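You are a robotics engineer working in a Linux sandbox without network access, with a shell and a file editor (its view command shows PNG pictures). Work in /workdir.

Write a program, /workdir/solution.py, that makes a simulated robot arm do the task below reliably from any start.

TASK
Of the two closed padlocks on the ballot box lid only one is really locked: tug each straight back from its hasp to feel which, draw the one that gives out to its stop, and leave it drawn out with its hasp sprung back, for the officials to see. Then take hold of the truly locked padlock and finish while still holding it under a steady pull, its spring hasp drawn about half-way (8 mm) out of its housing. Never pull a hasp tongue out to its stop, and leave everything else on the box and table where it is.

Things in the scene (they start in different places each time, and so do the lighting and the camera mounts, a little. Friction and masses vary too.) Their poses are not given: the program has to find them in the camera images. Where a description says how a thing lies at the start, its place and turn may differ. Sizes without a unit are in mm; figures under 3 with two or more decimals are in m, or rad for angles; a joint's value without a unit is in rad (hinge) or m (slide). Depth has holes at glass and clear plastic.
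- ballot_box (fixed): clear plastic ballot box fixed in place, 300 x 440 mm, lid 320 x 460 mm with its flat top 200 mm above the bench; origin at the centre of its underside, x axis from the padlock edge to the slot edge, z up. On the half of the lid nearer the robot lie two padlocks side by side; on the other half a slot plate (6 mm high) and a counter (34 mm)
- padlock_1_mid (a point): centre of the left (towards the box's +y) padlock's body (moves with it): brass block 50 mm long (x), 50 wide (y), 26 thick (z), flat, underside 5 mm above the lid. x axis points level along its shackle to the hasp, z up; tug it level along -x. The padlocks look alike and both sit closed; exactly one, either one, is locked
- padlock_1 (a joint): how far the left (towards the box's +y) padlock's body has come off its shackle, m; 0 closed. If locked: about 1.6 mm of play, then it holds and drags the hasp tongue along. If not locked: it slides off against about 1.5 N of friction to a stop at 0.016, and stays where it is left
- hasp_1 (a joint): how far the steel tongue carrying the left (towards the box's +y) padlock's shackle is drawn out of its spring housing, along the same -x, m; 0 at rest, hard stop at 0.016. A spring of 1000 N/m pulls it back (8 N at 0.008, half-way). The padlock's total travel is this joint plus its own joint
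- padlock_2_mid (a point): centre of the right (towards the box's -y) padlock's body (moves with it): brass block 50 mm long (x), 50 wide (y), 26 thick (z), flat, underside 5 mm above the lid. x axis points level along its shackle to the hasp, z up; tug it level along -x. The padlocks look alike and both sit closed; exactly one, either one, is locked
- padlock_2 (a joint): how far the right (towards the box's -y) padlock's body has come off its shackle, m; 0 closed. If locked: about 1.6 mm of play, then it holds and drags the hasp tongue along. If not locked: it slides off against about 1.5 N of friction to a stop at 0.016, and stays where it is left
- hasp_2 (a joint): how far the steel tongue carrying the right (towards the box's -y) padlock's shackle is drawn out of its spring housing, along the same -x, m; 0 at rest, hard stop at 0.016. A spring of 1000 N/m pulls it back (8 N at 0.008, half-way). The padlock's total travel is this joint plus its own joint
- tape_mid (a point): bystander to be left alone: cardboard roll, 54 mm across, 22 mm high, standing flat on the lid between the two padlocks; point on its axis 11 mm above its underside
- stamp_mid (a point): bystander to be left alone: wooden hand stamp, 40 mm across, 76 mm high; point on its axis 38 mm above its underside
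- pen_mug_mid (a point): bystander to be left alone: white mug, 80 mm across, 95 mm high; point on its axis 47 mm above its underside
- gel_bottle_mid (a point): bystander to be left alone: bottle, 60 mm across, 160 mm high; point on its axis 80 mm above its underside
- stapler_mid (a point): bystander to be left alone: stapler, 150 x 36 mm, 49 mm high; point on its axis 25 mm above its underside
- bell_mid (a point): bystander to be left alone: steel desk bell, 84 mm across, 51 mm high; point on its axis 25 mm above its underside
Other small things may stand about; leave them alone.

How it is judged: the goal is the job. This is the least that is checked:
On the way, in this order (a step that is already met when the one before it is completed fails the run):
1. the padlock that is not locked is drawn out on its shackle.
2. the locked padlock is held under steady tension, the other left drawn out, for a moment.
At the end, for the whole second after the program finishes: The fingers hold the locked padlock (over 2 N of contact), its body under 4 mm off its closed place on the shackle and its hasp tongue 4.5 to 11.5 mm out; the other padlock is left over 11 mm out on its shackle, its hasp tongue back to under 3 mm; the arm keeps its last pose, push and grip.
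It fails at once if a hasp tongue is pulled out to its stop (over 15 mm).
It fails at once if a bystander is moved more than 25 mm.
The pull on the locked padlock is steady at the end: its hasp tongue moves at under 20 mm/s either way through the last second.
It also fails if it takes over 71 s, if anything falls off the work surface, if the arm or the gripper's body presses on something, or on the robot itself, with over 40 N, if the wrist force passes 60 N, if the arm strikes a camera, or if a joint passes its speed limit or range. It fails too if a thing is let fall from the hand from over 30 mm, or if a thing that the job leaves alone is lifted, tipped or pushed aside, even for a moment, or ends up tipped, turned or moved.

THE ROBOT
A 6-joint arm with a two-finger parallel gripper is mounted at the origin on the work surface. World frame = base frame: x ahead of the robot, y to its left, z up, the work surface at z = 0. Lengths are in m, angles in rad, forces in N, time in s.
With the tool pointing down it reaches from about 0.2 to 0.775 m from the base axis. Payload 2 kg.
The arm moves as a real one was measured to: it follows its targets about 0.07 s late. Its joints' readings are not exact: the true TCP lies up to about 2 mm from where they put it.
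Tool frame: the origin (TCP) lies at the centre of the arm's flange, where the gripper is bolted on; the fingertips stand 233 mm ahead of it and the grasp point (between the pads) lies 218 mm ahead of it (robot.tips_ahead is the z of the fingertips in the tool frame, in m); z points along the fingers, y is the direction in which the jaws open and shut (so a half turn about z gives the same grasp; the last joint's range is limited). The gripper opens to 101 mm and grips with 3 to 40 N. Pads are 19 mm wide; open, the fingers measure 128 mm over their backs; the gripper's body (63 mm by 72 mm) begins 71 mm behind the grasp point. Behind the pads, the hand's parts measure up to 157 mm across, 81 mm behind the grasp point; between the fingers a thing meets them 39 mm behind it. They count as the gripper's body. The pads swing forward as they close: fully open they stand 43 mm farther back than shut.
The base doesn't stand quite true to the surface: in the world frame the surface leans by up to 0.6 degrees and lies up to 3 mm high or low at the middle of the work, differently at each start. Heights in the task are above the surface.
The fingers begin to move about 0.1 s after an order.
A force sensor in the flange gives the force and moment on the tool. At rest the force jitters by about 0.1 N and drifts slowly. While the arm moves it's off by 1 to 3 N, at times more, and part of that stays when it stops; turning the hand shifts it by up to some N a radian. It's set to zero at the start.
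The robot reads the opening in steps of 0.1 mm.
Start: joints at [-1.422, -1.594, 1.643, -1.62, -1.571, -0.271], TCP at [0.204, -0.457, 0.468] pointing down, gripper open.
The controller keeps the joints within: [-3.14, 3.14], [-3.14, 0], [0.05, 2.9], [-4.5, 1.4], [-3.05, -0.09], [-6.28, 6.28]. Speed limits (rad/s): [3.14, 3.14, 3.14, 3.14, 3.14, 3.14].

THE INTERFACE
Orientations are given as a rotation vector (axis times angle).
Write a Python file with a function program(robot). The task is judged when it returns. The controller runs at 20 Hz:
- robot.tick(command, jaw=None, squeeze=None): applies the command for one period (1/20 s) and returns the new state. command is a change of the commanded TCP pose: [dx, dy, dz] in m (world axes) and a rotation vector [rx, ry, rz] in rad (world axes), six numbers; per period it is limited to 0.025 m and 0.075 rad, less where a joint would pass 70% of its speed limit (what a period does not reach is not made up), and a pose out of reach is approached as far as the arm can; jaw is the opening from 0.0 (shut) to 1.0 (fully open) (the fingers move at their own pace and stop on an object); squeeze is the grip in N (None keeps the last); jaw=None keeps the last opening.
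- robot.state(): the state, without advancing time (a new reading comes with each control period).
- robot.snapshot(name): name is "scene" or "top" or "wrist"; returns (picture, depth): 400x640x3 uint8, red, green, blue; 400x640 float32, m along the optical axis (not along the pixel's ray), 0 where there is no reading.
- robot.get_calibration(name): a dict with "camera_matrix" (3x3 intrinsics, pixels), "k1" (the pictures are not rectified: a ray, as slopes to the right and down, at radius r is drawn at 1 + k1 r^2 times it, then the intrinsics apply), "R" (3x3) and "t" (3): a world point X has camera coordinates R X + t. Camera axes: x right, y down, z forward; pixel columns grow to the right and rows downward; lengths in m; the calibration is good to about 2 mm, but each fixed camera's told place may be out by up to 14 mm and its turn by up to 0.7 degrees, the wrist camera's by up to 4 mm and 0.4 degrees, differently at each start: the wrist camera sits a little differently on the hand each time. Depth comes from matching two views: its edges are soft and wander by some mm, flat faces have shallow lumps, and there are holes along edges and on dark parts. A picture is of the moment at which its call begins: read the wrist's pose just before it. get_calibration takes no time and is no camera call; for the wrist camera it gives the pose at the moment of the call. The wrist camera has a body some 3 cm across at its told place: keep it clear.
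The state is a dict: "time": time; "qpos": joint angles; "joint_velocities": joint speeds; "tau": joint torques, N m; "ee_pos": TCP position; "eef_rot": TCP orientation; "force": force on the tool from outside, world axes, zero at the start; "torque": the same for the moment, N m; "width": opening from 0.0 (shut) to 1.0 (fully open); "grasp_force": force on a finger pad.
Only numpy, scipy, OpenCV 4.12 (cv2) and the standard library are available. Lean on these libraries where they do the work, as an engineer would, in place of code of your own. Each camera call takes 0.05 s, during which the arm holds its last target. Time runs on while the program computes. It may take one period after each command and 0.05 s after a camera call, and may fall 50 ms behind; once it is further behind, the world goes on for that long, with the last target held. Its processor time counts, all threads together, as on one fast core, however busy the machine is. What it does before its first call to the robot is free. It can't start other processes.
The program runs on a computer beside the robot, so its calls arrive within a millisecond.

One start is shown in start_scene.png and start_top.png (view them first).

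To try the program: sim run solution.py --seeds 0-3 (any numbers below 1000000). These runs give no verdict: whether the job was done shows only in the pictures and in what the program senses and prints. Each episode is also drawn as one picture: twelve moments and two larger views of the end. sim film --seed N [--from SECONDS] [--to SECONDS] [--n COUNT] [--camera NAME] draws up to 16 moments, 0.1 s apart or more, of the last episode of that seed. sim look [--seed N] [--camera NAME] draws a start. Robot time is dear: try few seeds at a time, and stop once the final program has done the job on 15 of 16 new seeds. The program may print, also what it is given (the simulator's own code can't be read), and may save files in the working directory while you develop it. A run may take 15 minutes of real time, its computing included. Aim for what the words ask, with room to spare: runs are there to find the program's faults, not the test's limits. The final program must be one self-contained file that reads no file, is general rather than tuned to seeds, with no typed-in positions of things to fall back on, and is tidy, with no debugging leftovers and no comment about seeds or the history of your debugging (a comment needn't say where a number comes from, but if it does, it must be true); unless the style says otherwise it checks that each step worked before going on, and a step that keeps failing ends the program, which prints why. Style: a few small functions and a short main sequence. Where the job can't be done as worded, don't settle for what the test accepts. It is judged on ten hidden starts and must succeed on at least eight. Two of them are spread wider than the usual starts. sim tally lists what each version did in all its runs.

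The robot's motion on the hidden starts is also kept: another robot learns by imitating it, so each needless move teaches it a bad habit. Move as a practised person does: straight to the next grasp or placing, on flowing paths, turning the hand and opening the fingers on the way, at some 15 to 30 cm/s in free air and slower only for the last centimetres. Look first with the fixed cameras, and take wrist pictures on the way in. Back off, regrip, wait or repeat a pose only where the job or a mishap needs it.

View /workdir/start_scene.png

View /workdir/start_top.png

```bash
cd /workdir; ls -la; sim --help; sim run --help; sim look --help; python3 -V; nproc
```

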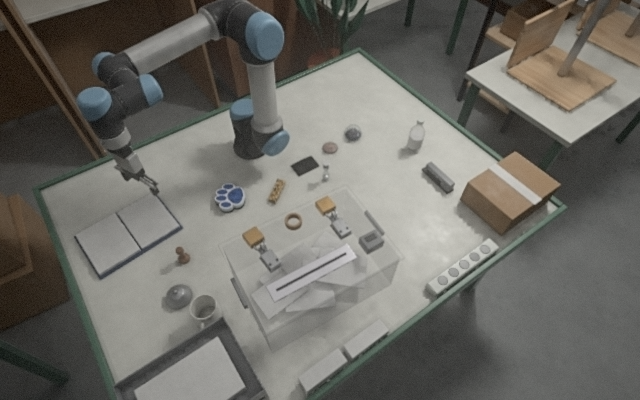

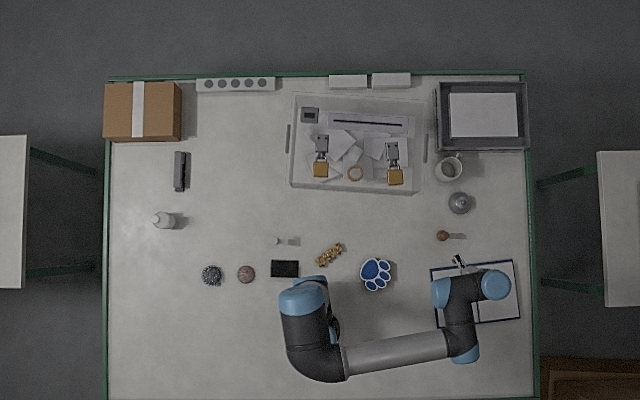

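```text
total 728
drwxr-xr-x  3 agent agent   4096 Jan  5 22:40 .
drwxr-xr-x 23 root  root    4096 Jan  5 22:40 ..
drwxr-xr-x  2 agent agent   4096 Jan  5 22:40 pics
-rw-r--r--  1 agent agent 369072 Jan  1  1970 start_scene.png
-rw-r--r--  1 agent agent 360302 Jan  1  1970 start_top.png
usage: sim [-h] {run,look,film,tally} ...

positional arguments:
  {run,look,film,tally}

options:
  -h, --help            show this help message and exit
usage: sim run [-h] [--seeds SEEDS] [--film] program

positional arguments:
  program

options:
  -h, --help     show this help message and exit
  --seeds SEEDS
  --film
usage: sim look [-h] [--seed SEED] [--camera CAMERA]

options:
  -h, --help       show this help message and exit
  --seed SEED
  --camera CAMERA
Python 3.13.15
4
```

```bash
cd /workdir; mkdir -p d; cat > probe.py <<'E'
import numpy as np, pickle, time
def program(robot):
    o={'s':robot.state()}
    for n in ('top','scene','wrist'):
        o[n]=(robot.get_calibration(n),)+tuple(robot.snapshot(n))
        print(n,o[n][0])
    print(o['s'],robot.tips_ahead)
    pickle.dump(o,open('d/start_%d.pkl'%(time.time()*1000),'wb'))
E
sim run probe.py --seeds 0-0; sim run probe.py --seeds 1-5 | grep -i seed; ls d pics; sim tally
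```

```text
seed 0: ran (1.45 s)
  peaks (forces smoothed over 0.04 s; joint_speed as a share of its limit): {'wrist_N': 0.02, 'joint_speed': 0.0}
  printed:
    top {'camera_matrix': array([[523.75117754,   0.        , 318.69656119],
           [  0.        , 523.75117754, 192.95969051],
           [  0.        ,   0.        ,   1.        ]]), 'k1': -0.10014920548277564, 'R': array([[-0.0130365 , -0.99989989, -0.00550074],
           [-0.99546245,  0.01349683, -0.09419314],
           [ 0.09425795,  0.00424783, -0.99553875]]), 't': array([-0.01781096,  0.51019905,  1.87838189])}
    scene {'camera_matrix': array([[409.59361009,   0.        , 317.79764388],
           [  0.        , 409.59361009, 198.9877787 ],
           [  0.        ,   0.        ,   1.        ]]), 'k1': 0.03728540466952449, 'R': array([[ 0.57199769,  0.82020741,  0.00885679],
           [ 0.67623705, -0.46542924, -0.57103334],
           [-0.46424357,  0.33261904, -0.82087909]]), 't': array([-0.26932971, -0.24010135,  1.75371548])}
    wrist {'camera_matrix': array([[348.77370081,   0.        , 320.89863249],
           [  0.        , 348.77370081, 197.45283836],
           [  0.        ,   0.        ,   1.        ]]), 'k1': -0.024328345719940185, 'R': array([[-9.13212435e-01, -4.07483662e-01, -3.36167383e-04],
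           [-3.72135617e-01,  8.33657200e-01,  4.08081799e-01],
           [-1.66006418e-01,  3.72790473e-01, -9.12945306e-01]]), 't': array([0.02504086, 0.37394284, 0.6148568 ])}
    {'time': 0.0, 'qpos': array([-1.4223  , -1.5939  ,  1.6434  , -1.6203  , -1.5708  , -0.271308]), 'joint_velocities': array([ 0.000349  , -0.00036216, -0.00159563, -0.00020283, -0.00174522,
            0.00025519]), 'tau': array([-9.50331160e-02, -2.11598884e+01, -2.25358309e+01, -2.41493700e+00,
           -2.07968717e-03,  1.70769544e-03]), 'ee_pos': array([ 0.2037933 , -0.45657533,  0.46849387]), 'eef_rot': array([ 2.63554828e+00, -1.70981201e+00, -5.00744312e-07]), 'force': array([0., 0., 0.]), 'torque': array([-3.20908995e-05, -4.51529208e-04,  2.73134714e-04]), 'grasp_force': 0.0, 'width': 1.0004464285714285} 0.2335
1 run
seed 1: ran (1.45 s)
seed 2: ran (1.45 s)
seed 3: ran (1.45 s)
seed 4: ran (1.45 s)
seed 5: ran (1.45 s)
d:
start_1799213811555.pkl
start_1799213815533.pkl
start_1799213815558.pkl
start_1799213815584.pkl
start_1799213815636.pkl
start_1799213818537.pkl

pics:
version 1, probe.py: 6 runs, on seeds 0-5; peak wrist force 0 N, highest fall 0 mm, largest shift of a thing to be left alone 0 mm
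The program as it stands hasn't run.
```

```bash
cd /workdir; cat > v.py <<'E'
import pickle,glob,cv2,numpy as np
from scipy.spatial.transform import Rotation as Ro
rows=[]
for f in sorted(glob.glob('d/start*')):
    o=pickle.load(open(f,'rb'))
    c,im,d=o['top']
    a=cv2.resize(im[60:260,200:480,::-1],None,fx=2,fy=2,interpolation=cv2.INTER_CUBIC)
    dd=cv2.applyColorMap(np.clip((d[60:260,200:480]-1.6)/.4*255,0,255).astype('u1'),cv2.COLORMAP_JET)
    b=cv2.resize(o['scene'][1][140:340,170:450,::-1],None,fx=2,fy=2,interpolation=cv2.INTER_CUBIC)
    rows.append(np.hstack([a,cv2.resize(dd,None,fx=2,fy=2,interpolation=0),b]))
    s=o['s'];c=o['wrist'][0];R=Ro.from_rotvec(s['eef_rot']).as_matrix()
    print(R.T@(-c['R'].T@c['t']-s['ee_pos']),(R.T@c['R'].T).round(3))
cv2.imwrite('a.png',np.vstack(rows[:3]));cv2.imwrite('b.png',np.vstack(rows[3:]))
print(R)
E
python3 v.py
```

View /workdir/a.png

View /workdir/b.png

```text
[ 0.09231103 -0.02483422  0.05975421] [[-0.    -0.913 -0.408]
 [ 1.     0.    -0.   ]
 [ 0.    -0.408  0.913]]
[ 0.09231131 -0.02482986  0.05975351] [[-0.    -0.913 -0.408]
 [ 1.     0.    -0.   ]
 [ 0.    -0.408  0.913]]
[ 0.09231058 -0.02483508  0.0597549 ] [[-0.    -0.913 -0.408]
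 [ 1.     0.    -0.   ]
 [ 0.    -0.408  0.913]]
[ 0.09231065 -0.02483355  0.05975501] [[-0.    -0.913 -0.408]
 [ 1.     0.    -0.   ]
 [ 0.    -0.408  0.913]]
[ 0.09231038 -0.0248368   0.05975523] [[-0.    -0.913 -0.408]
 [ 1.     0.    -0.   ]
 [ 0.    -0.408  0.913]]
[ 0.09231138 -0.02482999  0.05975331] [[-0.    -0.913 -0.408]
 [ 1.     0.    -0.   ]
 [ 0.    -0.408  0.913]]
[[ 4.07570820e-01 -9.13173602e-01 -3.08932524e-06]
 [-9.13173602e-01 -4.07570820e-01 -4.17623527e-06]
 [ 2.55450898e-06  4.52320189e-06 -1.00000000e+00]]
```

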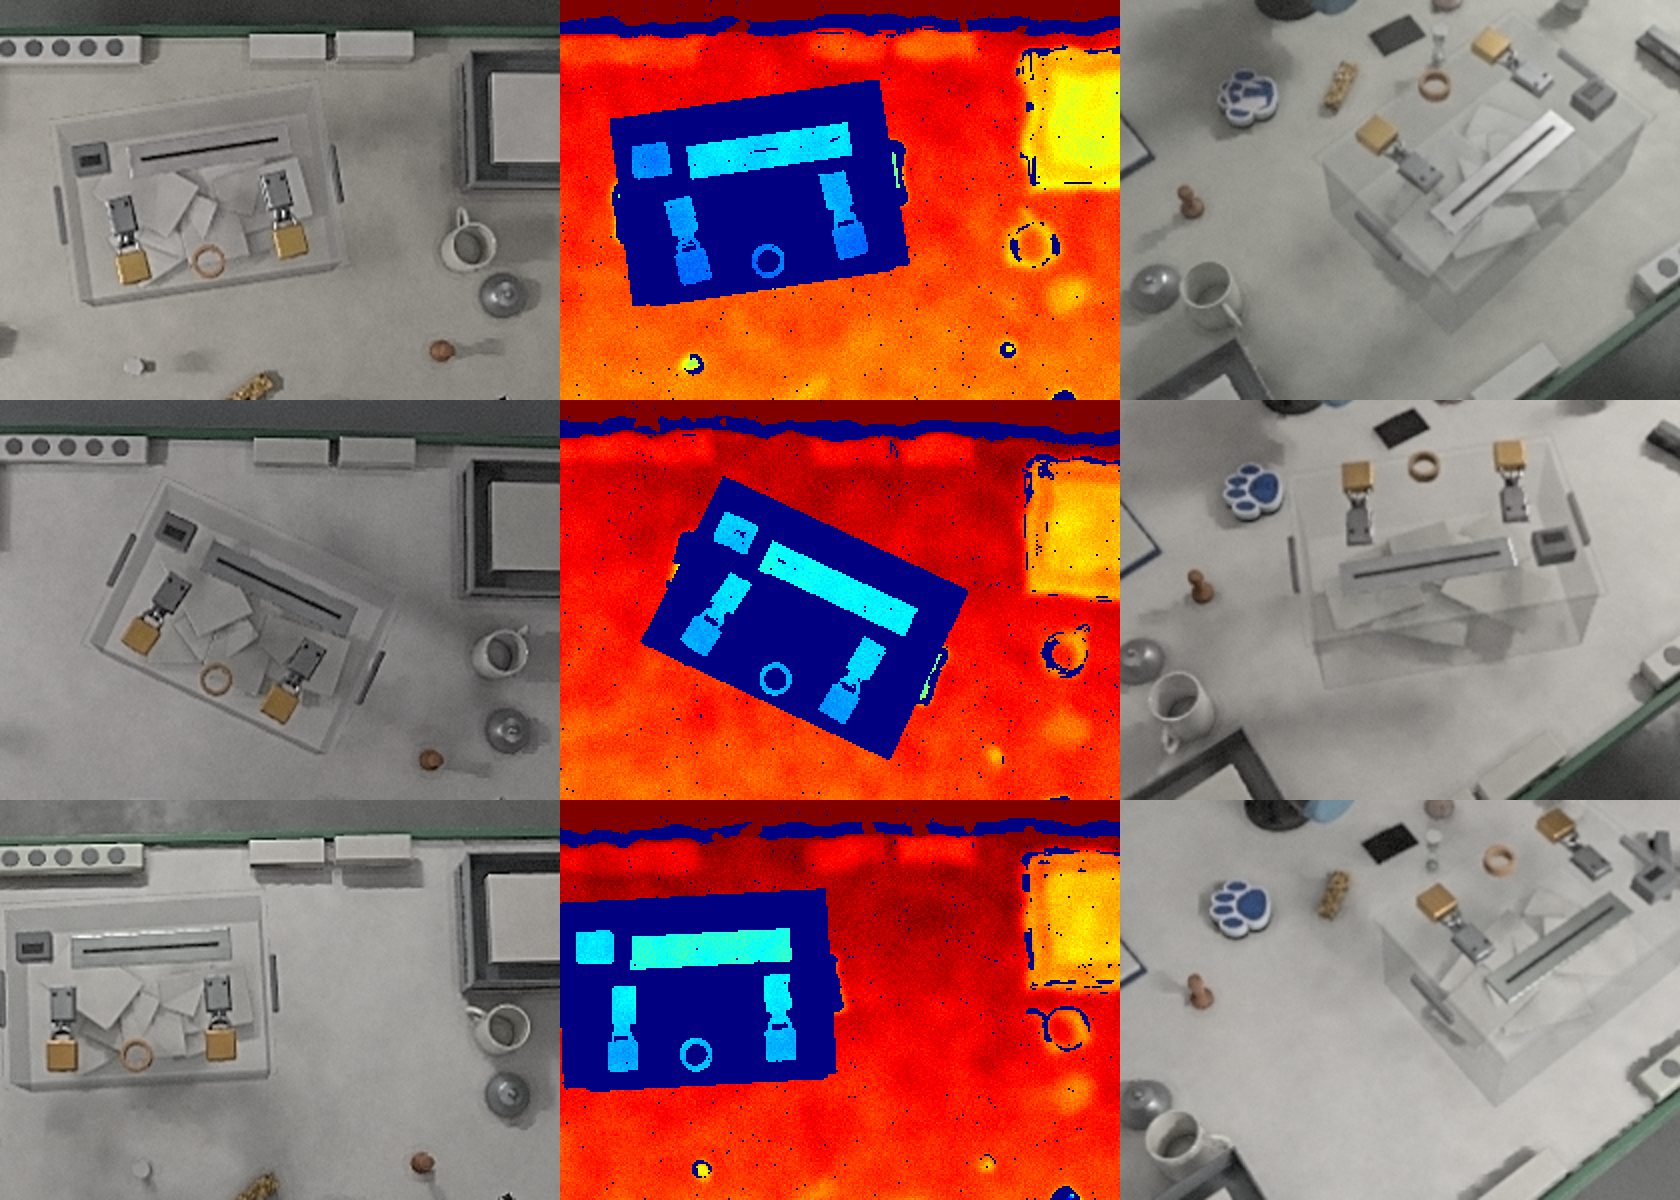

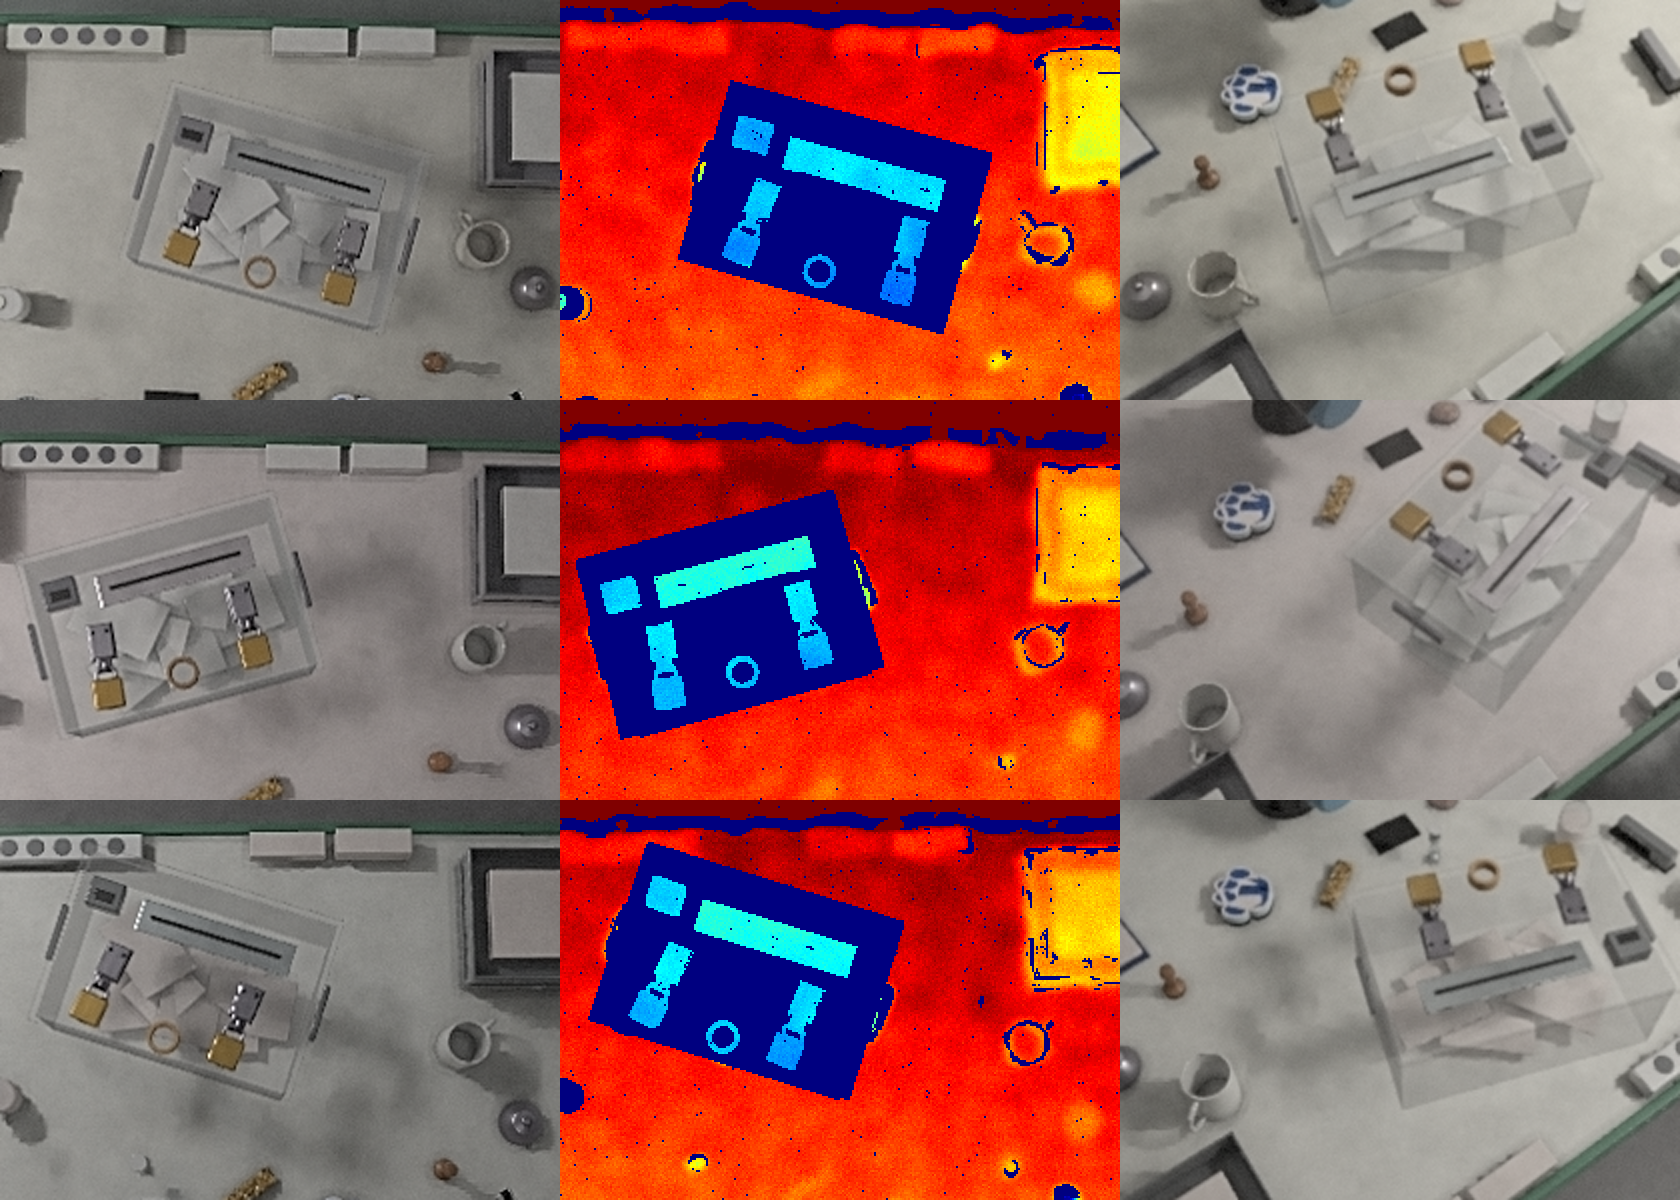

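```bash
cd /workdir; cat > per.py <<'E'
import cv2
import numpy as np
from scipy.spatial.transform import Rotation
BODY=0.05; BODY_TOP=0.231
def look(robot, camera):
    cal = robot.get_calibration(camera)
    picture, depth = robot.snapshot(camera)
    return cal, picture, depth
def rays(cal, pixels):
    slopes = cv2.undistortPoints(np.float32(pixels).reshape(-1, 1, 2), cal["camera_matrix"], np.array([cal["k1"], 0, 0, 0]))[:, 0]
    return -cal["R"].T @ cal["t"], np.c_[slopes, np.ones(len(slopes))] @ cal["R"]
def cloud(cal, depth, mask):
    rows, cols = np.nonzero(mask & (depth>0))
    eye, d = rays(cal, np.c_[cols, rows])
    return eye + d*depth[rows, cols, None]
def brass(picture):
    hsv = cv2.cvtColor(cv2.GaussianBlur(picture,(3,3),0), cv2.COLOR_RGB2HSV)
    return cv2.inRange(hsv,(8,80,40),(35,255,255))
def survey(cal,picture,depth):
    m=cv2.morphologyEx(brass(picture),cv2.MORPH_OPEN,np.ones((5,5),'u1'))
    n,lab,st,cen=cv2.connectedComponentsWithStats(m)
    out=[]
    for i in range(1,n):
        if not 100<st[i,4]<500: continue
        p=cloud(cal,depth,lab==i); c=np.median(p,0)
        if abs(c[2]-BODY_TOP)>.05: continue
        near=cv2.circle(np.zeros_like(m),tuple(cen[i].astype(int).tolist()),45,1,-1)>0
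        q=cloud(cal,depth,near&(brass(picture)==0))-c
        r=np.hypot(q[:,0],q[:,1]); q=q[(abs(q[:,2])<.04)&(r>.04)&(r<.11)]
        a=np.median(q,0)
        out.append((c,np.arctan2(a[1],a[0]),st[i,4]))
    return sorted(out,key=lambda o:o[0][1])
E
cat > t.py <<'E'
from per import *
import pickle,glob
for f in sorted(glob.glob('d/start*')):
    o=pickle.load(open(f,'rb')); print(survey(*o['top']))
    hsv=cv2.cvtColor(o['top'][1],cv2.COLOR_RGB2HSV);m=(cv2.erode(brass(o['top'][1]),np.ones((7,7)))>0)&(o['top'][2]<1.74)
    m[:,:190]=0
    print(np.percentile(hsv[m],[2,50,98],axis=0).tolist())
E
python3 t.py
cp per.py probe.py; cat >> probe.py <<'E'
import pickle,time
def program(robot):
    L=survey(*look(robot,'top')); s=robot.state()
    P=s['ee_pos'].copy(); R=Rotation.from_rotvec(s['eef_rot']).as_matrix(); Y=np.arctan2(R[1,0],R[0,0])
    cur=np.r_[P,Y]; rec=[]
    def go(t,n,jaw=None):
        nonlocal cur
        a=cur.copy()
        for i in range(1,n+1):
            u=i/n;p=a+(t-a)*(3*u*u-2*u**3);d=p-cur;cur=p
            robot.tick([*d[:3],0,0,d[3]],jaw=jaw)
        for i in range(4): s=robot.tick(np.zeros(6))
        print(s['ee_pos']-t[:3],s['force'],s['width'],robot.tips_ahead,s['qpos'])
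        rec.append((s,look(robot,'wrist')))
    c,y,_=L[0]
    go(np.r_[c[:2],.58,y],50,1.);go(np.r_[c[:2],.53,y],20,0.);go(np.r_[c[:2],.50,y],20,.5);go(np.r_[c[:2],.47,y],15,.75)
    pickle.dump((L,rec),open('d/w_%d.pkl'%(time.time()*1000),'wb'))
E
sim run probe.py --seeds 0-1
cat > v.py <<'E'
import pickle,glob,cv2,numpy as np
cols=[]
for k,f in enumerate(sorted(glob.glob('d/w_*'))):
    L,rec=pickle.load(open(f,'rb'))
    cols.append(np.vstack([r[1][1][...,::-1] for r in rec]))
    if k==0: cols.append(np.vstack([cv2.applyColorMap(np.clip(r[1][2]/.45*255,0,255).astype('u1'),cv2.COLORMAP_JET) for r in rec]))
cv2.imwrite('a.png',np.hstack(cols))
E
python3 v.py
```

View /workdir/a.png

```text
[(array([ 0.52990944, -0.11134206,  0.23374966]), np.float64(0.23485481103874098), np.int32(212)), (array([0.49203554, 0.14462239, 0.2327062 ]), np.float64(0.20029751740915083), np.int32(209))]
[[13.0, 110.64, 40.64], [19.0, 132.0, 143.0], [19.0, 161.75999999999976, 157.0]]
[(array([ 0.43648359, -0.08796827,  0.23532605]), np.float64(-0.49617130905544454), np.int32(201)), (array([0.54459298, 0.13910943, 0.24075173]), np.float64(-0.5388060016523767), np.int32(194))]
[[15.74, 124.58, 102.96], [18.0, 139.0, 123.0], [18.0, 146.52, 134.26]]
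[(array([0.51414061, 0.03239537, 0.22108293]), np.float64(0.06880437080401523), np.int32(210)), (array([0.5013872 , 0.29238833, 0.22640901]), np.float64(-0.014917888837371347), np.int32(203))]
[[13.0, 97.24, 48.0], [14.0, 114.0, 86.0], [18.0, 141.76, 145.0]]
[(array([ 0.43257104, -0.1748881 ,  0.24525149]), np.float64(-0.217278862388857), np.int32(199)), (array([0.49219579, 0.08310162, 0.24172664]), np.float64(-0.34517407860456734), np.int32(194))]
[[18.0, 130.98, 121.0], [19.0, 136.0, 128.5], [19.0, 141.01999999999998, 135.01999999999998]]
[(array([ 0.50835163, -0.03419464,  0.22477322]), np.float64(0.31949211150042345), np.int32(202)), (array([0.43844778, 0.20897878, 0.21666187]), np.float64(0.1433287705161853), np.int32(193))]
[[19.0, 131.54, 117.18], [19.0, 140.0, 126.0], [19.0, 146.0, 134.82]]
[(array([ 0.50085917, -0.00413869,  0.21829266]), np.float64(-0.3213861381670051), np.int32(198)), (array([0.57770583, 0.22003685, 0.21406542]), np.float64(-0.45322528009336266), np.int32(197))]
[[16.0, 106.36, 44.34], [20.0, 134.5, 115.0], [20.0, 146.32, 148.66]]
seed 0: ran (7.6 s)
  peaks (forces smoothed over 0.04 s; joint_speed as a share of its limit): {'wrist_N': 0.52, 'joint_speed': 0.2}
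  printed:
    [ 2.43921042e-05  2.15018220e-05 -1.69178904e-05] [-7.69268253 -4.18072376 -0.30098464] 1.0004464285714285 0.2335 [-0.456888 -1.465932  1.222944 -1.327788 -1.5708   -0.693252]
    [ 4.75034406e-07 -1.83814221e-06 -7.15195976e-06] [-8.01172014 -4.05965776 -0.05831764] -0.0 0.2335 [-0.456948 -1.487484  1.376376 -1.45968  -1.5708   -0.693264]
    [ 1.34247663e-06 -2.26462306e-06 -8.42374683e-06] [-7.98719939 -4.52842323  0.06353328] 0.4995535714285715 0.2335 [-0.456948 -1.492656  1.458756 -1.536888 -1.5708   -0.693252]
    [ 1.50170420e-06 -2.34290783e-06 -9.79917224e-06] [-7.67830804 -3.68383088 -0.31956842] 0.75 0.2335 [-0.456948 -1.492344  1.534968 -1.6134   -1.5708   -0.693264]
seed 1: ran (7.6 s)
  peaks (forces smoothed over 0.04 s; joint_speed as a share of its limit): {'wrist_N': 0.63, 'joint_speed': 0.27}
  printed:
    [ 2.05584421e-05  3.10167527e-05 -2.23196919e-05] [ 1.71004755  5.0798076  -0.24920184] 1.0004464285714285 0.2335 [-0.199956 -1.53066   1.292916 -1.33302  -1.5708   -0.268308]
    [ 3.82037119e-06 -2.17665988e-06 -1.28265631e-05] [ 1.54459253  5.7201409  -0.05602636] -0.0 0.2335 [-0.200028 -1.551336  1.443816 -1.463256 -1.5708   -0.268308]
    [ 3.40795048e-06 -2.09304604e-06 -7.26306938e-06] [1.64198314 5.18699662 0.38246328] 0.4995535714285715 0.2335 [-0.200028 -1.556232  1.525524 -1.54008  -1.5708   -0.268308]
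    [ 3.29544594e-06 -2.07023696e-06 -1.63981614e-05] [1.58939776 5.36862024 0.321209  ] 0.75 0.2335 [-0.200028 -1.555692  1.601544 -1.616616 -1.5708   -0.268308]
seed 0 drawn, picture: /workdir/pics/film_8_0.png
seed 1 drawn, picture: /workdir/pics/film_8_1.png
2 run
```

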